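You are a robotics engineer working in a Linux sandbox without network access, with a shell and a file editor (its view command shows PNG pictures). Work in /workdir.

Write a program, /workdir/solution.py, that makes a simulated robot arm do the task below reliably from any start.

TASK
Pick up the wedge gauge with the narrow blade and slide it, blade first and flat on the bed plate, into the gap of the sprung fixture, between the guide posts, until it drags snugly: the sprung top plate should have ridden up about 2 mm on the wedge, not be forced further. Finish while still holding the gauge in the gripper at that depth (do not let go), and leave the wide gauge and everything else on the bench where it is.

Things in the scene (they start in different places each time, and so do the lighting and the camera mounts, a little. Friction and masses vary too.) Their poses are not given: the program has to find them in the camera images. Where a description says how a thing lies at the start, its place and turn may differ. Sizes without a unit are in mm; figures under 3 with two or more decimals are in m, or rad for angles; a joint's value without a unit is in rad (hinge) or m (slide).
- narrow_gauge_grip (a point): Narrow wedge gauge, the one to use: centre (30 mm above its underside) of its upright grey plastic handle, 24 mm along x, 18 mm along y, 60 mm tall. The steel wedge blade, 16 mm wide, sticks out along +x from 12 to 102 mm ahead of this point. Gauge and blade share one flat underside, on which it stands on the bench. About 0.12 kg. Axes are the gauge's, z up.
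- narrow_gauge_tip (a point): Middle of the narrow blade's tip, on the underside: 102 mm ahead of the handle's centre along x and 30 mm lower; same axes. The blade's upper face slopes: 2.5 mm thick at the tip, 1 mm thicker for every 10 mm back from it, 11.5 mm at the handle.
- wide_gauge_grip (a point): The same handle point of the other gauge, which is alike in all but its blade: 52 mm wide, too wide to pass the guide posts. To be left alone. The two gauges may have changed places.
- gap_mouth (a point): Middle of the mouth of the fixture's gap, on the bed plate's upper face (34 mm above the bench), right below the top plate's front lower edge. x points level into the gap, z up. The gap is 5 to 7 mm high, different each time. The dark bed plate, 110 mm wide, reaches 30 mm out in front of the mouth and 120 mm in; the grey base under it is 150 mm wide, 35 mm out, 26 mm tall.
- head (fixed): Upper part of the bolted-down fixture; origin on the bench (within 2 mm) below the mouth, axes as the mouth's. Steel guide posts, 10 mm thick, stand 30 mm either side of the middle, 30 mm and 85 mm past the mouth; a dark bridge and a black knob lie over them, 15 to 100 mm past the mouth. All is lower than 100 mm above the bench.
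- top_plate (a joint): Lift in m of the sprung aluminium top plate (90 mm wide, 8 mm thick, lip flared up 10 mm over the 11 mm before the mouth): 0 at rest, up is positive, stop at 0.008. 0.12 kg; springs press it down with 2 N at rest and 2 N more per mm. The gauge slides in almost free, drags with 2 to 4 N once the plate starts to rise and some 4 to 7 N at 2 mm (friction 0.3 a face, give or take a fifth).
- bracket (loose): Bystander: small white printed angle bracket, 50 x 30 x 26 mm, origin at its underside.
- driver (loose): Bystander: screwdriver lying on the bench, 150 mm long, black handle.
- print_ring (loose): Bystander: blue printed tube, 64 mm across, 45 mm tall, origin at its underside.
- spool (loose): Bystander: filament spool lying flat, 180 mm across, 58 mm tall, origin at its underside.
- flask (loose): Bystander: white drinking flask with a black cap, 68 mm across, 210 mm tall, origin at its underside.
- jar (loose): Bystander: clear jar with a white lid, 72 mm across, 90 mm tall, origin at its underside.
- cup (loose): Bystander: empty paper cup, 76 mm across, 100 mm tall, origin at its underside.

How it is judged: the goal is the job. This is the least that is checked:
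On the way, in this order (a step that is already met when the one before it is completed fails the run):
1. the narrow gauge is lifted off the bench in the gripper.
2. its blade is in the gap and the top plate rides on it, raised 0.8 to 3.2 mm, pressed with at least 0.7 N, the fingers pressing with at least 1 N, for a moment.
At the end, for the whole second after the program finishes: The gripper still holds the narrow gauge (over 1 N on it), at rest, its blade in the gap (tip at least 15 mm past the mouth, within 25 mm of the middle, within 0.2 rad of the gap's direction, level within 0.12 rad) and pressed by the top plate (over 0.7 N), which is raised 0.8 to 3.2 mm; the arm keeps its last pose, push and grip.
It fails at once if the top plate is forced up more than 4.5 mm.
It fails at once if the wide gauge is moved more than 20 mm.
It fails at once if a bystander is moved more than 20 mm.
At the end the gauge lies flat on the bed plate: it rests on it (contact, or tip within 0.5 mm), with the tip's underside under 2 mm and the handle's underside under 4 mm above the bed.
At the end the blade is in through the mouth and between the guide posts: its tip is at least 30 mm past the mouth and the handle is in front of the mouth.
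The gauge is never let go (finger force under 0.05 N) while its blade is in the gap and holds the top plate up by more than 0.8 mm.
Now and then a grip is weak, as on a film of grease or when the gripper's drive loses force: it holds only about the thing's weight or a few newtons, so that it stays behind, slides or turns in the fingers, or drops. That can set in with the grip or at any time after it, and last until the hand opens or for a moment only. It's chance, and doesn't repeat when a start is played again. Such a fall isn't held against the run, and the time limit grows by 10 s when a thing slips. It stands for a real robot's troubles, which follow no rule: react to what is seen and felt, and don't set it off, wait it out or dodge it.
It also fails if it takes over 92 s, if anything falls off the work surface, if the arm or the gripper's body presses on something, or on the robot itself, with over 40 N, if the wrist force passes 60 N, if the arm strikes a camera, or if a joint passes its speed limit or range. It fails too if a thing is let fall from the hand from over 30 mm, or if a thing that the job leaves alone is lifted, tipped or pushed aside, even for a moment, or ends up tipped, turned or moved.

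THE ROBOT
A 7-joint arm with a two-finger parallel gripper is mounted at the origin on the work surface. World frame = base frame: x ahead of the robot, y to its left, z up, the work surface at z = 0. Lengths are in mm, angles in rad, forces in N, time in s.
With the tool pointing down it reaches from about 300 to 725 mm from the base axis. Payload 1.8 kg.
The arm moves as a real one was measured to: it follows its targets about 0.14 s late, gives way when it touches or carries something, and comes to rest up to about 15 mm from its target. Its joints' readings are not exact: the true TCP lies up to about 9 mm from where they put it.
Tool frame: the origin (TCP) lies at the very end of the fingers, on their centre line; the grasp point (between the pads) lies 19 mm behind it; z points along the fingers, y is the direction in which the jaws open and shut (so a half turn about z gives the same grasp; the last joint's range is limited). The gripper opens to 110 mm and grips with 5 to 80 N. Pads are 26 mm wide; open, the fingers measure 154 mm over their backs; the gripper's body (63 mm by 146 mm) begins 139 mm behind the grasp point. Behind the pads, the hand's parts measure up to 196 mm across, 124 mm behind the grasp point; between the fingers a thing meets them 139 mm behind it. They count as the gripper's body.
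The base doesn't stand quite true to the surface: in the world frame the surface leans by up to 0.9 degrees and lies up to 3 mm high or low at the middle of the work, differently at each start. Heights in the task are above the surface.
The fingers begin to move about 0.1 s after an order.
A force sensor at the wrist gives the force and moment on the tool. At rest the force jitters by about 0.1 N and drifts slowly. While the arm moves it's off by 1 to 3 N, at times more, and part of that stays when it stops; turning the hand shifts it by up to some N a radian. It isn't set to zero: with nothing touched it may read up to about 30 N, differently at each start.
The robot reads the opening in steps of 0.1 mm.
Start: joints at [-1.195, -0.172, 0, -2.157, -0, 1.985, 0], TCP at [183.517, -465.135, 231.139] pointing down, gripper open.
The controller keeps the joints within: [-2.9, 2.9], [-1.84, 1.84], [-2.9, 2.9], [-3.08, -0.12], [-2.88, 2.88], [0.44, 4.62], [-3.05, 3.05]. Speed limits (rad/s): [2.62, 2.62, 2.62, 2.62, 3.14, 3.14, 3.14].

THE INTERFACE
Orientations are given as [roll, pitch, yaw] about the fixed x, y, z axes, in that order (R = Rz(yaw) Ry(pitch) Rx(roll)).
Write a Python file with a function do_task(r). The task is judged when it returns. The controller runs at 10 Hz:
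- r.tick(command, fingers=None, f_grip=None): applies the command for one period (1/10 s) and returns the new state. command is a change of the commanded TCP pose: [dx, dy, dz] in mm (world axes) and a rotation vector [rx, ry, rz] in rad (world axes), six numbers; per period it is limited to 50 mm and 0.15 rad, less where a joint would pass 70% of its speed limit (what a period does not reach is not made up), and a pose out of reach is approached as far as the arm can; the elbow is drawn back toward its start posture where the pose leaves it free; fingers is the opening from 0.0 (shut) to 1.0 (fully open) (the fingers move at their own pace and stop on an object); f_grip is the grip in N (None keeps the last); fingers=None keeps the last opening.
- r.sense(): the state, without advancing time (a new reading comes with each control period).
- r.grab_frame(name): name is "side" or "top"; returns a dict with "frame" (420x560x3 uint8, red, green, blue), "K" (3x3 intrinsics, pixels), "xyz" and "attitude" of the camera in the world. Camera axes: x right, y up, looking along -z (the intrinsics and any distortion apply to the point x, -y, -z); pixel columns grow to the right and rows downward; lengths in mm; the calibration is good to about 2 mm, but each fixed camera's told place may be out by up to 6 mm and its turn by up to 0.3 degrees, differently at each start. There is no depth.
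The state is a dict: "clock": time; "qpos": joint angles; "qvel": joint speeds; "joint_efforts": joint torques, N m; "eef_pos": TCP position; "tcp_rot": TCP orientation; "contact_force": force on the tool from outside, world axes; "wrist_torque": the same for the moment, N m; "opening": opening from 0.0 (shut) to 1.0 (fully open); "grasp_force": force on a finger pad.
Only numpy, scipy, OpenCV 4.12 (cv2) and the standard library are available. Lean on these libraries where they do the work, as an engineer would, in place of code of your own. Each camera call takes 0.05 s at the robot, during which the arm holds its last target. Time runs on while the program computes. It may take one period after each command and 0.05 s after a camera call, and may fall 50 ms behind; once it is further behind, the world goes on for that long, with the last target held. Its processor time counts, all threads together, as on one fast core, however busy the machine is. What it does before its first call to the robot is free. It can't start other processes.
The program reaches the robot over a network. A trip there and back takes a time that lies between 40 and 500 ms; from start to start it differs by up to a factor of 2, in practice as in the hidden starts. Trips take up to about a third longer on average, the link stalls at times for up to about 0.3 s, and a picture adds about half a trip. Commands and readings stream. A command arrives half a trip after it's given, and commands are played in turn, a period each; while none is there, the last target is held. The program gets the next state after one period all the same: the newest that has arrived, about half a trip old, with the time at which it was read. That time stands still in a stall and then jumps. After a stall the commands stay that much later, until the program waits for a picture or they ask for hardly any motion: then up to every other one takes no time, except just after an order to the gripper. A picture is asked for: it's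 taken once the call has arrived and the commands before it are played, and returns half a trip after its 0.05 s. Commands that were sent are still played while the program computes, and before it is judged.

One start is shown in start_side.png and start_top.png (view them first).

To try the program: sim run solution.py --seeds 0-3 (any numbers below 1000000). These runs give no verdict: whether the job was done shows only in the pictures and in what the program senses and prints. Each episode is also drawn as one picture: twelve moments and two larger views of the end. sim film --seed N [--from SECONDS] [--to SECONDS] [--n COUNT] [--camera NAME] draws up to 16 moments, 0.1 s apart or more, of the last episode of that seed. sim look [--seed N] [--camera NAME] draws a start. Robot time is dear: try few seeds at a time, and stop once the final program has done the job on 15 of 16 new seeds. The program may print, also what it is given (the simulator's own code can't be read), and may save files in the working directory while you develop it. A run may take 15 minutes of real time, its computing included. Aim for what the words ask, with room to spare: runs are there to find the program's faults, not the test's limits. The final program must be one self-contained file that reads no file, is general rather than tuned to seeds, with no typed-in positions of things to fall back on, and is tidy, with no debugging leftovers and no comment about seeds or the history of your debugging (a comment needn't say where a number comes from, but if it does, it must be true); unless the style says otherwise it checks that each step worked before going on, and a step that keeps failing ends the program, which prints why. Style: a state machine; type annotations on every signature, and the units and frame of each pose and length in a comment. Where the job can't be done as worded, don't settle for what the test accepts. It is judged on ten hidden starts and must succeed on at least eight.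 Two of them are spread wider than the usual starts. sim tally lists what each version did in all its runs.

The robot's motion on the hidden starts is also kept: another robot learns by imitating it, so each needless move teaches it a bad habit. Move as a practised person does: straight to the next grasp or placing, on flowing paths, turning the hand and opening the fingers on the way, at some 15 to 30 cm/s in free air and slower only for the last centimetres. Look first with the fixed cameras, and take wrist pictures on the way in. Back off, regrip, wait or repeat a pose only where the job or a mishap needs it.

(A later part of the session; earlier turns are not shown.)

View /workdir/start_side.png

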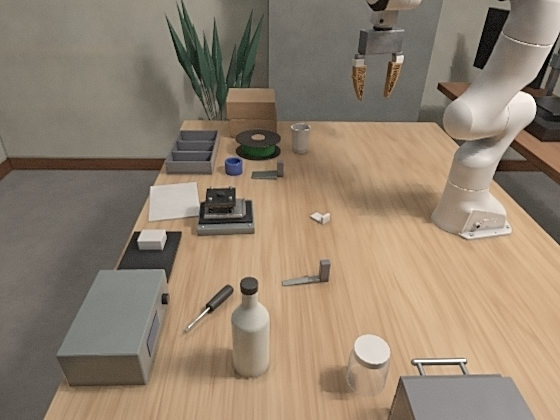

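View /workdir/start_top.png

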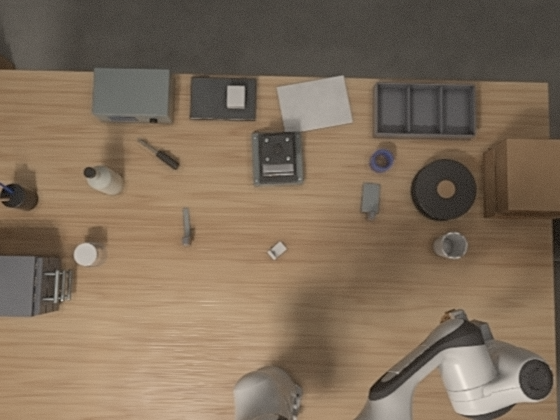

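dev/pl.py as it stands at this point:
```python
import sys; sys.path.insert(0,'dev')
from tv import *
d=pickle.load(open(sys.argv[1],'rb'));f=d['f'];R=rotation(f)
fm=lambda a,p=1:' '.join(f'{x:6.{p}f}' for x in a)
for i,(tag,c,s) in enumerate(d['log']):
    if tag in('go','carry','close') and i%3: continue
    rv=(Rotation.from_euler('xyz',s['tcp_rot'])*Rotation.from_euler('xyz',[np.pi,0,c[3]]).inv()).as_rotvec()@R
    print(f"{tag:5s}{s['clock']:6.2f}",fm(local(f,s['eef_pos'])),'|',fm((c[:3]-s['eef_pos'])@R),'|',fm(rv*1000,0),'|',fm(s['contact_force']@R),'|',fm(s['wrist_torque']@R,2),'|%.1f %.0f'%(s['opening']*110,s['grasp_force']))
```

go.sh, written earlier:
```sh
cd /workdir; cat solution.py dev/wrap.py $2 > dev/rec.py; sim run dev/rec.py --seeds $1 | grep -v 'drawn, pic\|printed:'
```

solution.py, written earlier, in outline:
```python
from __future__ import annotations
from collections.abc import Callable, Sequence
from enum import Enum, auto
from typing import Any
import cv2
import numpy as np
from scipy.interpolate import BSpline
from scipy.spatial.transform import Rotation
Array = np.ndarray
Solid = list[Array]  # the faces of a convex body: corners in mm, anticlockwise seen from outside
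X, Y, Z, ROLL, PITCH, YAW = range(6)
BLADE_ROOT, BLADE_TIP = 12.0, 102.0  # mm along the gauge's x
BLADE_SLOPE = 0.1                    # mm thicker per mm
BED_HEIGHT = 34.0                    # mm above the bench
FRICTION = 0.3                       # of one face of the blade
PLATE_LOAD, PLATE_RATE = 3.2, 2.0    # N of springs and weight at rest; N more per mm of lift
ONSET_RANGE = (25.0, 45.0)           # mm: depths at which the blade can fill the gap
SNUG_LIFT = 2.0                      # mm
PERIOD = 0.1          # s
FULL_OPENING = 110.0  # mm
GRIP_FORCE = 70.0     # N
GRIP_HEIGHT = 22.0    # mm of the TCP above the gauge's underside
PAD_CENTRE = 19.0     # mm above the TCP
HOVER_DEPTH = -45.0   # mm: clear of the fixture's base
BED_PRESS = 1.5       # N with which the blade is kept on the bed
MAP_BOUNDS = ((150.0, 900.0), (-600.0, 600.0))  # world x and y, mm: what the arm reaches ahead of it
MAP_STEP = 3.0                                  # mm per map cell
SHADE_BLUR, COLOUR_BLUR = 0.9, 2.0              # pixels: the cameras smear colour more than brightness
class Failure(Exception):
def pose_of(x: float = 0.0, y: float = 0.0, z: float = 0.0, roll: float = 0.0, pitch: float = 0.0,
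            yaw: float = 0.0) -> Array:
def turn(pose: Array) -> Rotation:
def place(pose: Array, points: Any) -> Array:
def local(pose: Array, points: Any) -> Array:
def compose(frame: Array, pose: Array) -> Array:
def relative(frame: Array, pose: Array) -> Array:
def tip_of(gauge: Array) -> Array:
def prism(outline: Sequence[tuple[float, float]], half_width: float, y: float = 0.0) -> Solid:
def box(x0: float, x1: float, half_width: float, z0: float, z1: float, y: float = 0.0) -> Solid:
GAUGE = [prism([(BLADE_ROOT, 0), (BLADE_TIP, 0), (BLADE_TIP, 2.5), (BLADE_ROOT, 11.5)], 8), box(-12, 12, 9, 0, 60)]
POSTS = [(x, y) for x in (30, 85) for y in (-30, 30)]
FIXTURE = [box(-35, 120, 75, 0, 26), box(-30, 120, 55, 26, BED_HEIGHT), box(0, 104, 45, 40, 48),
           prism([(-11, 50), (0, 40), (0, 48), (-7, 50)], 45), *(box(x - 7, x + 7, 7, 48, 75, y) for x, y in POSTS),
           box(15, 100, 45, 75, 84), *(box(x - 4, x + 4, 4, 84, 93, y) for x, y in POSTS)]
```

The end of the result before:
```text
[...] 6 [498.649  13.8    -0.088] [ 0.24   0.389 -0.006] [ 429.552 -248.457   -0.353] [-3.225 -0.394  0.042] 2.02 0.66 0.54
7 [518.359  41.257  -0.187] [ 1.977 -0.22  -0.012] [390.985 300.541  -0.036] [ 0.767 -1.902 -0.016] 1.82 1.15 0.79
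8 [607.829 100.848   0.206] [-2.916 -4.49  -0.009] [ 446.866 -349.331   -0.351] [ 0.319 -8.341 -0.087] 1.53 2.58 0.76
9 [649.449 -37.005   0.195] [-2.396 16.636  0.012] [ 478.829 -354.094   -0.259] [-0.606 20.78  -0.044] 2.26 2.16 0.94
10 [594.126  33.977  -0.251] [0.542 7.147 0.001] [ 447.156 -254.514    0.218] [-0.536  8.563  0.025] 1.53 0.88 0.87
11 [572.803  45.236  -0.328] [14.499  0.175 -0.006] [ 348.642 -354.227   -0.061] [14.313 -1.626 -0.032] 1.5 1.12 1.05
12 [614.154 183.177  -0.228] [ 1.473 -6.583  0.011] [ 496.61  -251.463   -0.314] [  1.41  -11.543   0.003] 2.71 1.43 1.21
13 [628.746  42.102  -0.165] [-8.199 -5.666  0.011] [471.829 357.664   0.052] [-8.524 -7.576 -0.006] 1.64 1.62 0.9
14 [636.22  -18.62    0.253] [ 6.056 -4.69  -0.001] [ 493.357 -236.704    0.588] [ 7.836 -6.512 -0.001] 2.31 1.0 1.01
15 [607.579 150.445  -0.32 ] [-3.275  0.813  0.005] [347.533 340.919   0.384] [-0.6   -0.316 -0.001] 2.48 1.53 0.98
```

```bash
cd /workdir; bash dev/go.sh 0-2; cat > dev/pl.py <<'E'
import sys,pickle; sys.path.insert(0,'.')
from solution import *
d=pickle.load(open(f'data/run_{sys.argv[1]}.pkl','rb'));tags=sys.argv[2].split(',');k=int(sys.argv[3]) if len(sys.argv)>3 else 1
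fm=lambda a,p=1:' '.join(f'{x:6.{p}f}' for x in a)
T0=None
for i,e in enumerate(d['log']):
    s=e['s'];f=e['fixture'];R=turn(f).inv()
    if e['tag'] not in('SLIDE','VERIFY') and (T0 is None or e['tag']=='INSPECT' or np.allclose(np.resize(e['tare'],3),s['contact_force'],atol=.25)): T0=s['wrist_torque']
    if e['tag'] not in tags or i%k: continue
    h=np.r_[s['eef_pos'],(Rotation.from_euler('xyz',s['tcp_rot'])*Arm.FLIP).as_euler('xyz')]
    g=relative(f,compose(h,e['held']))
    print(f"{e['tag'][:5]:5s}{s['clock']:6.2f}",fm(tip_of(g)-[0,0,34]),'|',fm(g[3:]*1000,0),'|',fm(R.apply(e['goal'][:3]-h[:3])),'|',fm(R.apply(s['contact_force']-e['tare'][:3])),'|',fm(R.apply(s['wrist_torque']-T0)[:2],2),'|%.1f %.0f'%(s['opening']*110,s['grasp_force']))
E
```

```text
seed 0: ran (20.53 s, 1.19 s of it while the program computed)
  peaks (forces smoothed over 0.04 s; joint_speed as a share of its limit): {'wrist_N': 6.57, 'joint_speed': 0.28}
    [ 6.0827e+02 -1.1389e+02  0.0000e+00  0.0000e+00  0.0000e+00 -3.5000e-01] [-6.4  3.4  0.   0.   0.   0. ] [ 4.0556e+02 -3.3386e+02  0.0000e+00  0.0000e+00  0.0000e+00  8.0000e-02]
    held [-1.7340e+00 -2.5250e+00 -2.4138e+01 -1.3000e-02  4.0000e-03 -1.0000e-02] 15.820090497737556 8.241912548101718
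    inspect [2.9 0.1 0.4] pitch -0.007 clarity 0.63 15.820090497737556
    land [-12.3   1.2   2.3] [-0.2  0.4  1. ] 3.1
    verify onset 41.5 depth [60.3 -1.4 32.9] seen [88.2 20.8 41.3] clarity 0.06 lift 2.0 [-6.4  0.2  2.6] [-4.1643e+01 -9.5900e-01  3.4685e+01 -5.0000e-03  1.7000e-02 -5.0000e-03]
    log 3607_-262
seed 1: ran (20.96 s, 1.2 s of it while the program computed)
  peaks (forces smoothed over 0.04 s; joint_speed as a share of its limit): {'wrist_N': 7.43, 'joint_speed': 0.24}
    [ 5.3925e+02 -8.4500e+00  0.0000e+00  0.0000e+00  0.0000e+00  3.2000e-01] [  4.7 -10.6   0.    0.    0.    0. ] [ 387.74 -210.39    0.      0.      0.      0.39]
    held [-1.4990e+00 -1.6040e+00 -2.4817e+01 -1.1000e-02  6.0000e-03 -8.0000e-03] 15.935565610859731 7.702662479842892
    inspect [-3.8  1.7  0.1] pitch 0.017 clarity 0.93 15.935565610859731
    land [-12.1   0.5  -0.3] [-0.   0.   0.8] 0.2
    verify onset 39.0 depth [58.6  0.2 32.1] seen [65.4 13.  39.6] clarity 0.76 lift 2.4 [-6.8  0.2  3. ] [-4.3363e+01  2.0100e-01  3.3944e+01  3.0000e-03  1.8000e-02  0.0000e+00]
    log 3623_-14
seed 2: ran (21.83 s, 1.44 s of it while the program computed)
  peaks (forces smoothed over 0.04 s; joint_speed as a share of its limit): {'wrist_N': 6.83, 'joint_speed': 0.3}
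    [ 5.8006e+02  7.7390e+01  0.0000e+00  0.0000e+00  0.0000e+00 -2.9000e-01] [-1.2  7.1  0.   0.   0.   0. ] [4.4549e+02 3.4780e+02 0.0000e+00 0.0000e+00 0.0000e+00 4.3000e-01]
    held [ 3.0020e+00  4.0730e+00 -2.0521e+01  3.0000e-03 -6.0000e-03 -1.2000e-02] 15.820090497737556 6.989998447448413
    inspect [ 4.6  1.2 -0.2] pitch 0.006 clarity 0.69 15.820090497737556
    land [-10.3  -1.4  -3.9] [-0.2 -0.2  1.6] -2.8
    verify onset 33.0 depth [51.6 -0.7 32.9] seen [47.5 11.8 37.2] clarity 0.08 lift 1.6 [-6.6 -0.7  2.4] [-5.0393e+01 -5.3300e-01  3.4636e+01 -2.0000e-03  1.7000e-02 -1.0000e-03]
    log 3501_-21
3 run
```

```bash
cd /workdir; python dev/pl.py 3607_-262 LAND,SLIDE,VERIFY; echo; python dev/pl.py 3501_-21 GRIP,CARRY,LAND,SLIDE,VERIFY; cat > dev/pv.py <<'E'
import sys,pickle; sys.path.insert(0,'.')
from solution import *
rows=[]
for n in sys.argv[1:]:
    d=pickle.load(open(f'data/run_{n}.pkl','rb'));ims=[]
    for i,k in d['notes']:
        v=View(d['pics'][i]);c=v.project(place(k['fs'],[-60,0,45])).round().astype(int)
        im=cv2.resize(d['pics'][i]['frame'][c[1]-30:c[1]+30,c[0]-50:c[0]+50,::-1],None,fx=8,fy=8,interpolation=cv2.INTER_CUBIC)
        for P,col in((place(k['hand'],FINGERS),(255,0,0)),(place(k['fs'],HEAD),(255,0,0)),*[(place(compose(k['hand'],k['held']),np.vstack(s)),(0,255,0)) for s in GAUGE]):
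            cv2.polylines(im,[cv2.convexHull(((v.project(P)-c+[50.5,30.5])*8).astype(np.int32))],True,col,1)
        ims.append(im)
    rows+=ims
if len(rows)%2: rows.append(rows[0]*0)
cv2.imwrite('pics/a.png',np.vstack([np.hstack(rows[i:i+2]) for i in range(0,len(rows),2)]))
E
python dev/pv.py 3607_-262 3623_-14 3501_-21
```

View /workdir/pics/a.png

```text
LAND   9.72  -49.5   -0.6   14.5 |      3      8     12 |    7.3    2.0    2.1 |   -0.2   -0.2   -0.0 |   0.00   0.00 |15.8 69
LAND   9.82  -49.5   -0.6   14.5 |      3      8     12 |   10.8    2.3    0.1 |    0.0    0.1   -0.0 |   0.00   0.00 |15.8 69
LAND   9.94  -49.5   -0.6   14.5 |      3      8     12 |   14.3    2.5   -1.5 |    0.1    0.0   -0.0 |   0.00   0.00 |15.8 69
LAND  10.03  -49.5   -0.6   14.5 |      3      8     12 |   17.8    2.8   -2.7 |    0.0   -0.0   -0.0 |   0.00   0.00 |15.8 69
LAND  10.08  -49.5   -0.6   14.5 |      3      8     12 |   21.3    2.9   -3.7 |   -0.0    0.0    0.0 |   0.00   0.00 |15.8 69
LAND  10.18  -49.5   -0.6   14.5 |      3      8     12 |   24.8    3.1   -4.4 |    0.0   -0.1   -0.1 |   0.00   0.00 |15.8 69
LAND  10.32  -48.9   -0.5   14.5 |      4      7     10 |   27.7    3.0   -4.8 |   -0.3   -0.5    0.2 |  -0.02   0.04 |15.8 69
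LAND  10.42  -46.9    0.0   14.2 |      6      6      8 |   29.2    2.3   -4.7 |   -0.5    0.2    0.6 |  -0.00   0.03 |15.8 69
LAND  10.50  -44.6    0.4   13.4 |      7      6      6 |   30.4    1.8   -4.2 |   -0.1    0.0    0.7 |   0.01   0.02 |15.8 69
LAND  10.60  -41.2    0.7   12.1 |      7      6      4 |   29.3    1.2   -3.6 |    0.4   -0.0    0.3 |  -0.00   0.01 |15.8 69
LAND  10.72  -36.8    1.0   10.3 |      7      6      3 |   26.8    0.7   -2.6 |    0.3   -0.2    0.1 |  -0.01   0.01 |15.8 69
LAND  10.82  -33.5    1.1    9.3 |      8      7      2 |   24.9    0.3   -2.3 |   -0.2   -0.7   -0.2 |  -0.01   0.01 |15.8 69
LAND  10.83  -32.8    1.2    9.1 |      8      7      1 |   25.2    0.1   -2.9 |   -0.3   -0.3   -0.4 |  -0.01   0.01 |15.8 69
LAND  10.93  -29.0    1.4    8.5 |      8      6      1 |   22.1   -0.3   -2.9 |    0.3   -0.3   -0.6 |  -0.01   0.01 |15.8 69
LAND  11.14  -21.9    1.8    7.6 |      9      5      0 |   16.3   -0.9   -2.5 |   -0.7   -0.2    0.1 |  -0.01  -0.01 |15.8 69
LAND  11.24  -19.5    1.9    7.0 |      9      5      0 |   14.7   -1.1   -2.6 |   -0.2    0.4   -0.3 |  -0.02   0.00 |15.8 69
LAND  11.34  -17.6    1.8    6.2 |      8      5      0 |   12.9   -1.2   -2.5 |   -0.3    0.3   -0.4 |  -0.01  -0.01 |15.8 69
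LAND  11.41  -16.6    1.8    5.6 |      8      5      0 |   11.9   -1.3   -2.7 |    0.4   -0.3   -0.6 |  -0.00  -0.00 |15.8 69
LAND  11.50  -15.6    1.7    4.8 |      8      6      1 |   11.0   -1.4   -2.6 |   -0.2    0.2   -0.9 |  -0.01  -0.01 |15.8 69
LAND  11.60  -14.9    1.6    3.9 |      7      7      1 |   10.5   -1.4   -2.6 |   -0.3    0.2   -0.1 |  -0.00   0.00 |15.8 69
LAND  11.74  -13.8    1.5    2.9 |      6      8      1 |    9.8   -1.3   -2.4 |    0.3   -0.2   -0.1 |  -0.00  -0.01 |15.8 69
LAND  11.83  -13.3    1.4    2.3 |      5      8      0 |    9.6   -1.4   -2.5 |   -0.6    0.0    0.7 |   0.00   0.01 |15.8 69
LAND  11.93  -12.6    1.3    2.4 |      5      8      0 |    9.0   -1.4   -3.3 |    0.4    0.2    0.4 |   0.01  -0.02 |15.8 69
LAND  12.02  -12.4    1.3    2.3 |      4      8      0 |    9.2   -1.4   -3.8 |   -0.3    0.2    0.8 |   0.01   0.02 |15.8 69
LAND  12.12  -12.3    1.2    2.3 |      4      7      0 |    9.3   -1.5   -4.5 |   -0.2    0.4    1.0 |   0.02   0.02 |15.8 69
SLIDE 12.22  -10.7   -4.0   -0.8 |      3      7      0 |    9.2   -1.5   -5.1 |   -0.8    0.4    1.7 |   0.02   0.02 |15.8 69
SLIDE 12.32  -10.2   -4.1   -0.8 |      3      6      0 |   11.0   -0.6   -4.0 |   -0.9    0.5    1.8 |   0.03   0.04 |15.8 69
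SLIDE 12.43   -9.7   -4.1   -0.9 |      3      5      0 |   12.7    0.1   -3.0 |   -1.2    0.4    2.4 |   0.03   0.05 |15.8 69
SLIDE 12.53   -9.2   -4.2   -0.9 |      2      4      0 |   14.4    0.7   -2.3 |   -1.0    0.7    2.6 |   0.03   0.05 |15.8 69
SLIDE 12.59   -9.1   -4.2   -0.9 |      2      4      0 |   16.5    1.2   -1.8 |   -1.2    0.4    2.5 |   0.02   0.06 |15.8 69
SLIDE 12.66   -8.8   -4.2   -0.9 |      2      3      0 |   18.5    1.6   -1.5 |   -0.8    0.4    3.2 |   0.02   0.08 |15.8 69
SLIDE 12.76   -8.5   -4.3   -1.0 |      2      2      0 |   20.3    1.9   -1.3 |   -1.2    0.2    3.4 |   0.02   0.09 |15.8 69
SLIDE 12.93   -7.5   -4.2   -0.8 |      2      1      0 |   21.6    2.0   -1.3 |   -0.8   -0.1    2.1 |  -0.02   0.09 |15.8 69
SLIDE 13.03   -5.8   -3.8   -0.8 |      2      0     -0 |   22.1    1.7   -1.2 |   -0.8   -0.1    2.4 |  -0.04   0.10 |15.8 69
SLIDE 13.13   -3.4   -3.1   -0.7 |      2     -1     -0 |   21.9    1.2   -1.7 |   -0.9   -0.0    2.2 |  -0.04   0.08 |15.8 69
SLIDE 13.22   -1.1   -2.5   -0.6 |      3     -2     -0 |   21.8    0.7   -1.7 |   -0.8   -0.2    2.1 |  -0.03   0.09 |15.8 69
SLIDE 13.32    1.8   -1.7   -0.5 |      3     -4     -0 |   21.2    0.2   -1.7 |   -0.4   -0.3    1.6 |  -0.02   0.09 |15.8 69
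SLIDE 13.43    4.9   -1.1   -0.5 |      4     -5     -0 |   20.3   -0.4   -1.5 |   -0.8    0.6    2.2 |  -0.02   0.10 |15.8 69
SLIDE 13.53    7.6   -0.6   -0.4 |      4     -6     -0 |   19.8   -0.8   -1.4 |   -1.1    0.3    1.8 |  -0.02   0.12 |15.8 69
SLIDE 13.64   10.3   -0.3   -0.4 |      4     -6     -1 |   18.7   -1.2   -1.2 |   -1.0   -0.1    1.5 |  -0.02   0.12 |15.8 69
SLIDE 13.74   12.5   -0.1   -0.4 |      4     -6     -1 |   18.0   -1.5   -1.1 |   -1.0    0.1    2.3 |  -0.01   0.14 |15.8 69
SLIDE 13.83   14.5    0.1   -0.3 |      4     -6     -1 |   17.5   -1.8   -1.1 |   -1.3   -0.4    2.2 |  -0.02   0.15 |15.8 69
SLIDE 13.93   16.6    0.2   -0.3 |      4     -5     -2 |   16.8   -2.0   -1.0 |   -1.3   -0.1    2.5 |  -0.02   0.16 |15.8 69
SLIDE 13.97   17.3    0.3   -0.3 |      4     -5     -2 |   17.6   -2.2   -1.0 |   -1.5   -0.1    2.9 |  -0.01   0.17 |15.8 69
SLIDE 14.03   18.7    0.3   -0.3 |      4     -4     -2 |   17.7   -2.3   -1.0 |   -1.3    0.3    2.5 |  -0.01   0.15 |15.8 69
SLIDE 14.13   20.8    0.4   -0.4 |      4     -3     -2 |   17.1   -2.5   -0.9 |   -1.0    0.3    2.3 |   0.01   0.16 |15.8 69
SLIDE 14.31   24.0    0.5   -0.4 |      3     -1     -3 |   15.4   -2.7   -1.0 |   -1.1    0.3    2.6 |   0.01   0.16 |15.8 69
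SLIDE 14.44   26.0    0.5   -0.5 |      3      1     -4 |   14.8   -2.8   -1.1 |   -0.9    0.3    1.9 |   0.01   0.16 |15.8 69
SLIDE 14.54   27.5    0.4   -0.5 |      2      2     -4 |   14.8   -2.9   -1.0 |   -0.8    0.0    2.3 |   0.01   0.15 |15.8 69
SLIDE 14.64   29.0    0.4   -0.5 |      2      2     -5 |   14.8   -3.0   -1.1 |   -0.8   -0.1    1.9 |   0.01   0.12 |15.8 69
SLIDE 14.74   30.6    0.3   -0.6 |      2      3     -5 |   14.7   -3.0   -1.1 |   -0.9   -0.0    1.9 |   0.01   0.11 |15.8 69
SLIDE 14.82   31.7    0.3   -0.6 |      2      3     -5 |   15.0   -3.1   -1.1 |   -1.1    0.3    2.3 |   0.02   0.09 |15.8 69
SLIDE 14.92   33.3    0.2   -0.6 |      1      4     -6 |   14.9   -3.1   -1.1 |   -0.7   -0.2    1.7 |   0.01   0.07 |15.8 69
SLIDE 14.98   34.4    0.2   -0.6 |      1      4     -6 |   15.4   -3.2   -1.0 |   -1.2    0.2    1.8 |   0.01   0.07 |15.8 69
SLIDE 15.08   35.9    0.1   -0.6 |      1      4     -7 |   15.3   -3.3   -1.1 |   -1.3    0.5    2.2 |   0.01   0.07 |15.8 69
SLIDE 15.19   37.6    0.1   -0.6 |      1      4     -7 |   15.1   -3.3   -1.0 |   -0.6    0.5    2.2 |   0.01   0.06 |15.8 69
SLIDE 15.29   39.1    0.0   -0.6 |      1      4     -8 |   15.1   -3.3   -0.9 |   -1.1    0.5    1.9 |   0.01   0.06 |15.8 69
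SLIDE 15.34   39.9   -0.0   -0.6 |      1      4     -8 |   15.8   -3.4   -0.8 |   -1.2   -0.0    1.8 |   0.02   0.09 |15.8 69
SLIDE 15.43   40.6   -0.1   -0.7 |      0      6     -8 |   16.6   -3.4   -0.8 |   -1.9    0.2    2.9 |   0.03   0.37 |15.8 69
SLIDE 15.53   40.6   -0.2   -0.8 |     -1      9     -8 |   18.0   -3.4   -1.1 |   -2.5    0.1    2.6 |   0.08   0.48 |15.8 69
SLIDE 15.71   40.6   -0.2   -0.9 |     -2     13     -8 |   19.4   -3.4   -1.1 |   -3.1    0.6    3.5 |   0.10   0.74 |15.8 69
SLIDE 15.84   40.8   -0.3   -0.9 |     -3     16     -8 |   20.6   -3.4   -1.2 |   -3.7    0.6    3.2 |   0.09   0.85 |15.8 69
SLIDE 15.93   41.5   -0.4   -0.9 |     -3     17     -8 |   21.4   -3.4   -0.9 |   -3.8    0.5    3.4 |   0.09   0.89 |15.8 69
SLIDE 16.02   42.2   -0.5   -1.0 |     -3     18     -9 |   22.2   -3.4   -0.8 |   -4.2    0.2    3.5 |   0.09   0.93 |15.8 69
SLIDE 16.12   43.3   -0.6   -1.0 |     -4     19     -9 |   22.6   -3.3   -0.6 |   -4.0    0.5    3.7 |   0.09   0.97 |15.8 69
SLIDE 16.23   44.4   -0.7   -1.1 |     -4     20    -10 |   22.9   -3.3   -0.4 |   -4.4    0.3    3.4 |   0.07   1.03 |15.8 70
SLIDE 16.33   45.5   -0.8   -1.1 |     -4     21    -10 |   23.3   -3.2   -0.2 |   -4.6    0.2    3.9 |   0.09   1.09 |15.8 70
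SLIDE 16.40   46.1   -0.8   -1.1 |     -4     21    -10 |   24.2   -3.2   -0.1 |   -5.2   -0.2    3.8 |   0.08   1.12 |15.8 70
SLIDE 16.52   47.4   -1.0   -1.1 |     -5     22    -11 |   24.4   -3.2    0.1 |   -5.1    0.6    3.7 |   0.09   1.17 |15.8 70
SLIDE 16.62   48.4   -1.0   -1.1 |     -5     21    -11 |   24.9   -3.1    0.3 |   -5.1    0.2    3.5 |   0.09   1.21 |15.8 70
SLIDE 16.72   49.4   -1.1   -1.1 |     -5     21    -11 |   25.4   -3.1    0.5 |   -5.5    0.8    3.5 |   0.09   1.25 |15.8 70
SLIDE 16.83   50.6   -1.2   -1.1 |     -5     20    -12 |   25.5   -3.0    0.7 |   -5.3    0.5    3.2 |   0.10   1.28 |15.8 70
SLIDE 16.94   51.8   -1.3   -1.1 |     -5     20    -12 |   25.5   -3.0    0.9 |   -5.4    0.0    3.0 |   0.10   1.33 |15.8 70
SLIDE 17.04   52.8   -1.3   -1.1 |     -5     20    -13 |   25.3   -3.0    1.0 |   -5.6   -0.2    3.7 |   0.10   1.37 |15.8 70
SLIDE 17.13   53.8   -1.4   -1.1 |     -5     20    -13 |   24.9   -2.9    1.1 |   -5.8    0.4    3.7 |   0.09   1.40 |15.8 70
SLIDE 17.23   54.8   -1.4   -1.0 |     -5     19    -12 |   24.4   -2.8    1.4 |   -5.7   -0.0    3.2 |   0.10   1.44 |15.8 70
VERIF 17.31   55.6   -1.4   -1.1 |     -5     19    -11 |   24.1   -2.7    1.7 |   -6.3    0.1    2.8 |   0.11   1.46 |15.8 70
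VERIF 18.33   60.3   -1.4   -1.1 |     -5     17     -5 |   19.4   -2.1    1.9 |   -6.3    0.2    2.7 |   0.09   1.63 |15.8 70
VERIF 18.43   60.3   -1.4   -1.1 |     -5     17     -5 |   19.4   -2.1    1.9 |   -6.6    0.3    2.8 |   0.09   1.63 |15.8 70
VERIF 18.62   60.3   -1.4   -1.1 |     -5     17     -5 |   19.4   -2.1    1.9 |   -6.6    0.2    2.9 |   0.08   1.63 |15.8 70
VERIF 18.69   60.3   -1.4   -1.1 |     -5     17     -5 |   19.4   -2.1    1.9 |   -6.5    0.2    2.7 |   0.08   1.63 |15.8 70

GRIP   6.93 -132.6  283.8   17.4 |     12      7    719 |    3.9    4.8  -30.1 |    0.7   -1.0   -6.4 |   0.06   0.18 |64.0 0
GRIP   6.98 -132.5  283.7    8.3 |     14     11    719 |    3.8    4.9  -21.4 |    1.3   -1.7   -7.1 |   0.05   0.17 |64.0 0
GRIP   7.07 -132.4  283.5   -2.6 |     17     15    718 |    3.8    5.0  -10.9 |    0.0   -1.1   -7.6 |   0.03   0.16 |64.0 0
GRIP   7.28 -131.8  284.2  -11.6 |     14     14    719 |    3.1    4.5   -1.8 |    0.2   -1.9   -5.9 |   0.04   0.18 |64.0 0
GRIP   7.36 -131.3  284.6  -12.1 |     11     12    721 |    2.5    4.1   -1.1 |   -0.3   -1.1   -6.4 |   0.06   0.18 |64.0 0
GRIP   7.45 -130.8  284.8  -12.6 |      8     10    722 |    1.9    4.0   -0.5 |    0.1   -1.5   -6.4 |   0.06   0.19 |64.0 0
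GRIP   7.55 -130.0  284.6  -13.1 |      4      9    722 |    1.1    4.3    0.3 |    0.2   -1.4   -6.4 |   0.06   0.20 |64.0 0
GRIP   7.67 -129.0  284.1  -13.8 |     -0      7    723 |    0.1    4.8    1.1 |    0.3   -1.6   -6.4 |   0.06   0.21 |41.2 0
GRIP   7.78 -128.4  284.0  -14.1 |     -3      6    723 |   -0.5    4.9    1.4 |   -1.3   -2.0   -2.9 |  -0.24   0.67 |15.8 70
CARRY  7.88 -125.9  286.4  -33.9 |     -6     -1    724 |   -0.9    4.4    1.4 |   -1.4   -3.1   -1.5 |  -0.43   0.74 |15.8 70
CARRY  7.98 -125.4  286.7  -33.8 |     -6     -1    722 |   -1.4    3.8    4.8 |   -1.5   -2.9   -0.9 |  -0.49   0.78 |15.8 70
CARRY  8.05 -125.2  286.8  -33.8 |     -7     -2    720 |   -2.0    3.1   13.2 |   -1.4   -2.9   -0.7 |  -0.53   0.81 |15.8 70
CARRY  8.15 -124.8  286.8  -33.8 |     -7     -2    717 |   -2.9    1.9   26.5 |   -1.2   -3.0   -0.7 |  -0.53   0.82 |15.8 70
CARRY  8.24 -124.6  286.6  -33.7 |     -8     -2    715 |   -3.9   -1.8   44.1 |   -1.5   -2.8   -1.1 |  -0.48   0.78 |15.8 70
CARRY  8.32 -124.5  286.5  -33.7 |     -8     -2    713 |   -5.4  -14.4   57.7 |   -1.3   -2.8   -1.1 |  -0.47   0.77 |15.8 70
CARRY  8.42 -124.3  286.4  -33.7 |     -8     -2    710 |   -7.0  -32.4   63.0 |   -0.7   -2.5   -3.5 |  -0.32   0.57 |15.8 70
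CARRY  8.57 -123.8  286.7  -33.0 |     -6     -2    705 |   -7.4  -51.9   64.5 |    0.3   -1.5   -8.9 |   0.10   0.23 |15.8 70
CARRY  8.68 -123.8  286.4  -28.1 |     -4      2    700 |   -6.0  -71.6   60.1 |    0.3   -0.5   -9.0 |   0.11   0.23 |15.8 70
CARRY  8.78 -123.0  283.9  -16.8 |     -3      6    687 |   -3.3  -90.3   48.4 |    0.1   -1.3   -9.0 |   0.21   0.22 |15.8 70
CARRY  8.88 -120.3  277.4   -0.6 |     -0      8    661 |    0.0 -106.6   31.8 |    0.2   -1.0   -8.0 |   0.24   0.23 |15.8 70
CARRY  8.98 -113.9  262.0   15.5 |      1      5    605 |    3.1 -117.0   15.4 |   -0.2   -0.9   -6.1 |   0.25   0.14 |15.8 70
CARRY  9.07 -109.0  243.6   22.7 |     -1      2    550 |    8.8 -124.6    7.5 |    1.4   -1.3   -6.7 |   0.25   0.11 |15.8 70
CARRY  9.17 -105.5  215.8   25.2 |     -6      6    481 |   17.0 -123.3    3.2 |    1.2   -2.5   -8.4 |   0.15   0.16 |15.8 70
CARRY  9.25 -103.5  190.9   24.3 |    -11     13    423 |   25.2 -120.1    1.6 |    0.1   -0.1   -7.7 |   0.09   0.21 |15.8 70
CARRY  9.37  -99.0  157.5   22.5 |    -16     17    346 |   30.3 -106.1    1.1 |   -0.0   -0.5   -7.5 |   0.15   0.22 |15.8 70
CARRY  9.47  -92.8  129.2   21.2 |    -19     17    282 |   31.5  -91.7    0.5 |    0.8   -0.4   -8.0 |   0.17   0.19 |15.8 70
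CARRY  9.57  -84.7  100.9   20.3 |    -20     17    222 |   28.6  -73.6   -0.2 |    2.4   -1.3   -8.6 |   0.15   0.15 |15.8 70
CARRY  9.61  -81.1   89.2   19.9 |    -20     16    198 |   28.6  -67.0   -1.4 |    0.7   -3.2   -8.6 |   0.14   0.13 |15.8 70
CARRY  9.70  -73.1   64.8   19.1 |    -19     16    149 |   24.1  -49.1   -2.1 |    2.5   -3.0   -7.2 |   0.08   0.08 |15.8 70
CARRY  9.81  -64.6   40.5   17.9 |    -18     16    102 |   18.0  -30.2   -2.0 |    1.3   -3.1   -9.0 |   0.03   0.06 |15.8 70
CARRY  9.98  -54.8   15.5   15.2 |    -15     15     52 |    9.3  -10.4    0.2 |    0.1   -2.3   -7.3 |   0.02   0.03 |15.8 70
LAND  10.88  -41.7    3.7   14.5 |    -10      8     20 |    1.0   -0.5    1.4 |   -0.2   -0.4    0.0 |   0.13   0.10 |15.8 70
LAND  10.98  -41.7    3.7   14.5 |    -10      8     20 |    4.5   -0.8   -0.6 |   -0.0    0.1    0.0 |   0.00   0.00 |15.8 70
LAND  11.10  -41.7    3.7   14.5 |    -10      8     20 |    8.0   -1.0   -2.2 |   -0.0    0.1    0.0 |   0.00   0.00 |15.8 70
LAND  11.20  -41.7    3.7   14.5 |    -10      8     20 |   11.5   -1.2   -3.4 |   -0.0    0.1    0.3 |   0.00  -0.01 |15.8 70
LAND  11.30  -41.3    3.7   14.6 |     -9      8     20 |   14.6   -1.4   -4.4 |   -0.4    0.0    0.3 |   0.01   0.04 |15.8 70
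LAND  11.42  -39.5    3.0   14.7 |     -7      5     17 |   16.4   -1.1   -4.8 |    0.3    0.3    0.5 |   0.01   0.02 |15.8 70
LAND  11.50  -37.7    1.9   14.0 |     -6      3     14 |   18.1   -0.5   -4.7 |   -0.3   -0.2    0.1 |   0.01   0.03 |15.8 70
LAND  11.59  -35.7    0.1   12.6 |     -5      1      9 |   18.3    0.8   -3.7 |    0.4    0.2   -0.2 |  -0.00   0.01 |15.8 70
LAND  11.65  -34.5   -1.0   11.4 |     -5      1      6 |   18.3    1.8   -3.2 |    0.1   -0.4    0.1 |  -0.01   0.01 |15.8 70
LAND  11.72  -33.1   -2.4    9.9 |     -5      0      3 |   18.1    3.1   -2.4 |   -0.1    0.1    0.5 |  -0.03   0.03 |15.8 70
LAND  11.90  -28.6   -4.3    8.0 |     -5     -0     -4 |   15.1    4.6   -1.1 |   -0.1   -0.5    0.4 |  -0.02   0.02 |15.8 70
LAND  11.97  -26.5   -4.6    7.6 |     -5     -0     -7 |   14.7    5.0   -1.4 |    0.5    0.1    0.4 |  -0.03  -0.00 |15.8 70
LAND  12.07  -24.2   -4.6    7.1 |     -5     -0     -9 |   13.4    5.4   -1.6 |    0.3    0.0   -0.2 |  -0.01   0.00 |15.8 70
LAND  12.17  -22.7   -4.5    6.4 |     -6      0    -10 |   13.0    5.5   -1.6 |    0.2    0.5   -0.7 |  -0.01   0.01 |15.8 70
LAND  12.30  -21.0   -4.3    5.4 |     -7      1    -11 |   12.3    5.5   -1.4 |    0.2   -0.2    0.2 |  -0.01   0.02 |15.8 70
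LAND  12.41  -19.4   -4.1    4.6 |     -7      1    -12 |   11.7    5.4   -1.4 |   -0.2    0.0    0.2 |   0.00   0.00 |15.8 70
LAND  12.51  -18.1   -3.9    3.9 |     -7      1    -13 |   11.0    5.1   -1.4 |    0.5   -0.7    0.1 |  -0.00  -0.00 |15.8 70
LAND  12.59  -17.1   -3.6    3.2 |     -7      2    -14 |   10.3    4.9   -1.4 |    0.1   -0.7   -0.3 |   0.00   0.00 |15.8 70
LAND  12.72  -15.7   -3.2    2.3 |     -7      2    -14 |    9.3    4.5   -1.2 |    0.3   -0.3    0.4 |   0.00   0.01 |15.8 70
LAND  12.81  -14.8   -2.9    1.6 |     -6      3    -14 |    8.8    4.4   -1.3 |   -0.1   -0.0    0.4 |   0.00  -0.01 |15.8 70
LAND  12.91  -13.9   -2.8    0.8 |     -6      3    -13 |    8.1    4.4   -1.2 |   -0.0   -0.0   -0.1 |   0.00   0.00 |15.8 70
LAND  13.01  -13.3   -2.7    0.0 |     -5      3    -12 |    7.7    4.5   -1.2 |    0.1    0.0   -0.1 |   0.00   0.00 |15.8 70
LAND  13.11  -12.9   -2.6   -0.8 |     -5      4    -11 |    7.5    4.6   -1.2 |    0.5   -0.1    0.1 |  -0.00   0.00 |15.8 70
LAND  13.21  -12.5   -2.5   -1.5 |     -4      4    -10 |    7.4    4.8   -1.2 |    0.1   -0.4   -0.2 |  -0.01   0.01 |15.8 70
LAND  13.31  -12.2   -2.3   -2.2 |     -4      4     -9 |    7.3    4.9   -1.2 |   -0.0    0.1   -0.0 |   0.00   0.00 |15.8 70
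LAND  13.42  -11.9   -2.2   -3.0 |     -3      5     -8 |    7.2    5.0   -1.2 |   -0.1   -0.5    0.1 |   0.00  -0.00 |15.8 70
LAND  13.52  -11.7   -2.1   -3.6 |     -3      5     -7 |    7.0    5.1   -1.2 |    0.0   -0.2    0.0 |   0.00   0.00 |15.8 70
LAND  13.61  -11.3   -1.9   -3.9 |     -3      5     -6 |    6.8    5.1   -1.6 |   -0.4   -0.8    1.2 |  -0.06   0.04 |15.8 70
LAND  13.68  -10.9   -1.7   -3.8 |     -2      4     -6 |    6.5    5.1   -2.4 |    0.1   -0.2    0.4 |  -0.02  -0.00 |15.8 70
LAND  13.74  -10.7   -1.6   -3.9 |     -2      4     -6 |    6.3    5.1   -2.9 |   -0.4   -0.6    1.2 |  -0.06   0.06 |15.8 70
LAND  13.90  -10.3   -1.4   -3.9 |     -1      3     -5 |    5.9    5.0   -3.6 |   -0.2   -0.2    1.6 |  -0.07   0.05 |15.8 70
SLIDE 13.97  -10.8    2.5   -1.1 |     -1      3     -5 |    5.7    5.0   -4.2 |   -0.4   -0.4    1.7 |  -0.08   0.06 |15.8 70
SLIDE 14.07  -10.5    2.6   -1.2 |     -0      2     -5 |    7.7    4.3   -3.1 |   -0.4   -0.5    2.2 |  -0.08   0.08 |15.8 70
SLIDE 14.20  -10.2    2.9   -1.2 |      0      2     -4 |    9.6    3.6   -2.3 |   -0.7   -0.7    2.6 |  -0.12   0.09 |15.8 70
SLIDE 14.31  -10.0    3.0   -1.2 |      1      1     -4 |   11.5    3.0   -1.7 |   -0.6   -0.4    2.8 |  -0.14   0.10 |15.8 70
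SLIDE 14.41   -9.8    3.3   -1.3 |      1      1     -4 |   13.6    2.5   -1.2 |   -0.8   -0.6    3.5 |  -0.14   0.13 |15.8 70
SLIDE 14.52   -9.3    3.4   -1.2 |      2      1     -3 |   15.3    2.1   -1.1 |   -0.8   -0.3    1.8 |  -0.02   0.12 |15.8 70
SLIDE 14.60   -8.3    3.4   -1.2 |      2      0     -2 |   16.5    1.9   -0.9 |   -1.2    0.0    2.6 |  -0.01   0.15 |15.8 70
SLIDE 14.70   -6.1    3.3   -1.1 |      3     -0     -1 |   16.5    2.0   -1.3 |   -0.5   -0.0    2.3 |  -0.00   0.11 |15.8 70
SLIDE 14.73   -5.2    3.2   -1.1 |      3     -1     -1 |   17.8    1.9   -1.5 |   -0.9   -0.2    2.3 |  -0.00   0.11 |15.8 70
SLIDE 14.83   -2.5    2.9   -1.0 |      4     -2     -1 |   17.3    2.0   -1.6 |   -0.9   -0.2    1.8 |  -0.02   0.10 |15.8 70
SLIDE 15.00    2.1    2.7   -0.8 |      5     -3     -0 |   15.0    2.0   -1.5 |   -0.9   -0.4    1.9 |  -0.03   0.11 |15.8 70
SLIDE 15.07    4.1    2.7   -0.8 |      5     -4     -0 |   15.2    1.8   -1.4 |   -0.7   -0.3    2.1 |  -0.03   0.13 |15.8 70
SLIDE 15.22    7.7    2.8   -0.7 |      6     -6     -0 |   13.8    1.5   -1.2 |   -0.7    0.1    1.9 |  -0.04   0.15 |15.8 70
SLIDE 15.28    9.3    2.9   -0.6 |      6     -6     -0 |   14.4    1.2   -1.0 |   -1.2   -0.1    2.9 |  -0.02   0.17 |15.8 70
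SLIDE 15.32   10.2    2.9   -0.6 |      6     -6     -0 |   15.0    1.0   -0.9 |   -1.1    0.2    3.0 |  -0.02   0.17 |15.8 70
SLIDE 15.43   12.4    2.8   -0.6 |      5     -6     -0 |   14.3    0.8   -0.7 |   -0.6    0.0    2.6 |  -0.01   0.17 |15.8 70
SLIDE 15.61   16.2    2.5   -0.5 |      5     -4     -0 |   12.0    0.9   -0.6 |   -0.9   -0.4    2.9 |  -0.01   0.17 |15.8 70
SLIDE 15.71   18.3    2.3   -0.5 |      4     -3     -0 |   11.4    0.9   -0.7 |   -0.6   -0.1    2.6 |   0.01   0.18 |15.8 70
SLIDE 15.81   20.2    2.0   -0.5 |      3     -2     -0 |   10.9    1.0   -0.7 |   -0.9    0.2    2.6 |   0.00   0.19 |15.8 70
SLIDE 15.87   21.2    1.9   -0.6 |      3     -1     -0 |   11.4    1.0   -0.7 |   -1.1    0.2    2.6 |   0.02   0.18 |15.8 70
SLIDE 15.92   22.1    1.8   -0.6 |      3     -1      0 |   12.1    1.0   -0.7 |   -1.0    0.6    2.4 |   0.01   0.19 |15.8 70
SLIDE 16.02   23.6    1.5   -0.6 |      2      1      0 |   12.0    1.1   -0.7 |   -0.4   -0.6    2.8 |   0.02   0.18 |15.8 70
SLIDE 16.22   26.5    1.0   -0.7 |      1      3      0 |   10.6    1.5   -0.8 |   -0.7   -0.2    2.4 |   0.02   0.19 |15.8 70
SLIDE 16.32   28.0    0.8   -0.7 |      0      3     -0 |   10.6    1.6   -0.6 |   -0.7   -0.1    2.5 |   0.02   0.19 |15.8 70
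SLIDE 16.42   29.4    0.6   -0.7 |     -0      4     -0 |   10.6    1.8   -0.6 |   -0.8   -0.2    2.7 |   0.03   0.26 |15.8 70
SLIDE 16.50   30.2    0.5   -0.7 |     -0      5     -0 |   11.3    1.9   -0.6 |   -0.9   -0.3    2.5 |   0.05   0.38 |15.8 70
SLIDE 16.61   30.9    0.4   -0.8 |     -1      7     -0 |   12.0    2.0   -0.5 |   -1.8    0.1    2.6 |   0.06   0.49 |15.8 70
SLIDE 16.71   31.5    0.3   -0.9 |     -1      9      0 |   12.9    2.1   -0.5 |   -2.1   -0.2    2.7 |   0.08   0.59 |15.8 70
SLIDE 16.74   31.7    0.2   -1.0 |     -2     10      0 |   14.2    2.1   -0.5 |   -2.2   -0.3    3.1 |   0.08   0.64 |15.8 70
SLIDE 16.79   31.9    0.2   -1.0 |     -2     11      0 |   15.5    2.1   -0.4 |   -2.5   -0.3    2.9 |   0.09   0.72 |15.8 70
SLIDE 16.97   32.2    0.1   -1.2 |     -3     14      0 |   16.6    2.2   -0.4 |   -3.5   -0.3    3.4 |   0.07   0.96 |15.8 70
SLIDE 17.08   32.6    0.1   -1.2 |     -3     16      1 |   17.7    2.2   -0.4 |   -3.9    0.4    3.1 |   0.08   0.95 |15.8 70
SLIDE 17.19   33.6   -0.1   -1.2 |     -3     17      1 |   18.1    2.4   -0.1 |   -4.1   -0.5    3.2 |   0.07   1.00 |15.8 70
SLIDE 17.30   34.8   -0.2   -1.2 |     -3     17      1 |   18.4    2.5    0.0 |   -4.2   -0.1    3.5 |   0.06   1.06 |15.8 70
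SLIDE 17.40   35.9   -0.3   -1.2 |     -4     17      0 |   18.9    2.6    0.1 |   -4.4   -0.1    3.3 |   0.06   1.11 |15.8 70
SLIDE 17.48   36.6   -0.4   -1.2 |     -4     18      0 |   19.6    2.7    0.3 |   -4.2   -0.5    2.8 |   0.05   1.14 |15.8 70
SLIDE 17.57   37.6   -0.5   -1.2 |     -4     18      0 |   20.1    2.9    0.5 |   -4.3    0.0    3.1 |   0.06   1.19 |15.8 70
SLIDE 17.65   38.3   -0.5   -1.2 |     -4     18      0 |   20.9    2.9    0.5 |   -4.5   -0.5    3.4 |   0.05   1.23 |15.8 70
SLIDE 17.75   39.4   -0.6   -1.2 |     -4     18     -0 |   21.4    3.0    0.6 |   -5.1   -0.5    2.6 |   0.04   1.27 |15.8 70
SLIDE 17.91   40.9   -0.7   -1.2 |     -4     18     -0 |   21.3    3.2    0.9 |   -5.2   -0.6    3.4 |   0.04   1.34 |15.8 70
SLIDE 18.01   41.9   -0.7   -1.1 |     -4     18     -0 |   21.8    3.2    0.9 |   -5.3   -0.5    3.3 |   0.03   1.38 |15.8 70
SLIDE 18.08   42.7   -0.7   -1.1 |     -4     18     -0 |   22.4    3.3    1.1 |   -5.1   -0.2    3.3 |   0.03   1.41 |15.8 70
SLIDE 18.18   43.7   -0.7   -1.1 |     -4     18     -0 |   22.5    3.4    1.4 |   -5.0   -0.5    3.2 |   0.02   1.45 |15.8 70
SLIDE 18.31   45.0   -0.8   -1.1 |     -4     18     -1 |   22.2    3.5    1.6 |   -5.3    0.0    3.4 |   0.01   1.51 |15.8 70
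SLIDE 18.41   46.0   -0.8   -1.1 |     -4     18     -1 |   22.0    3.5    1.8 |   -5.7   -0.1    3.3 |   0.00   1.56 |15.8 70
SLIDE 18.49   46.9   -0.8   -1.1 |     -4     18     -1 |   21.7    3.6    2.0 |   -5.9   -0.2    2.8 |   0.00   1.59 |15.8 70
SLIDE 18.50   47.0   -0.8   -1.1 |     -4     18     -1 |   22.1    3.6    2.1 |   -6.0    0.2    2.8 |   0.01   1.59 |15.8 70
SLIDE 18.60   47.9   -0.8   -1.1 |     -4     18     -1 |   21.7    3.7    2.2 |   -6.0   -0.3    2.6 |  -0.01   1.63 |15.8 70
SLIDE 18.82   49.5   -0.7   -1.1 |     -3     18     -1 |   20.8    3.7    2.3 |   -6.0   -0.2    2.9 |  -0.01   1.68 |15.8 70
VERIF 18.92   50.0   -0.7   -1.1 |     -3     17     -1 |   20.8    3.7    2.3 |   -6.3   -0.4    2.8 |  -0.03   1.70 |15.8 70
VERIF 19.77   51.6   -0.6   -1.1 |     -2     17     -1 |   19.3    3.7    2.4 |   -6.4   -0.3    2.8 |  -0.08   1.78 |15.8 70
VERIF 19.92   51.6   -0.7   -1.1 |     -2     17     -1 |   19.3    3.7    2.4 |   -6.5   -0.6    2.8 |  -0.07   1.78 |15.8 70
VERIF 20.02   51.6   -0.7   -1.1 |     -2     17     -1 |   19.3    3.7    2.4 |   -6.5   -0.5    2.9 |  -0.07   1.78 |15.8 70
VERIF 20.12   51.6   -0.6   -1.1 |     -2     17     -1 |   19.3    3.6    2.4 |   -6.4   -0.6    2.5 |  -0.08   1.78 |15.8 70
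```

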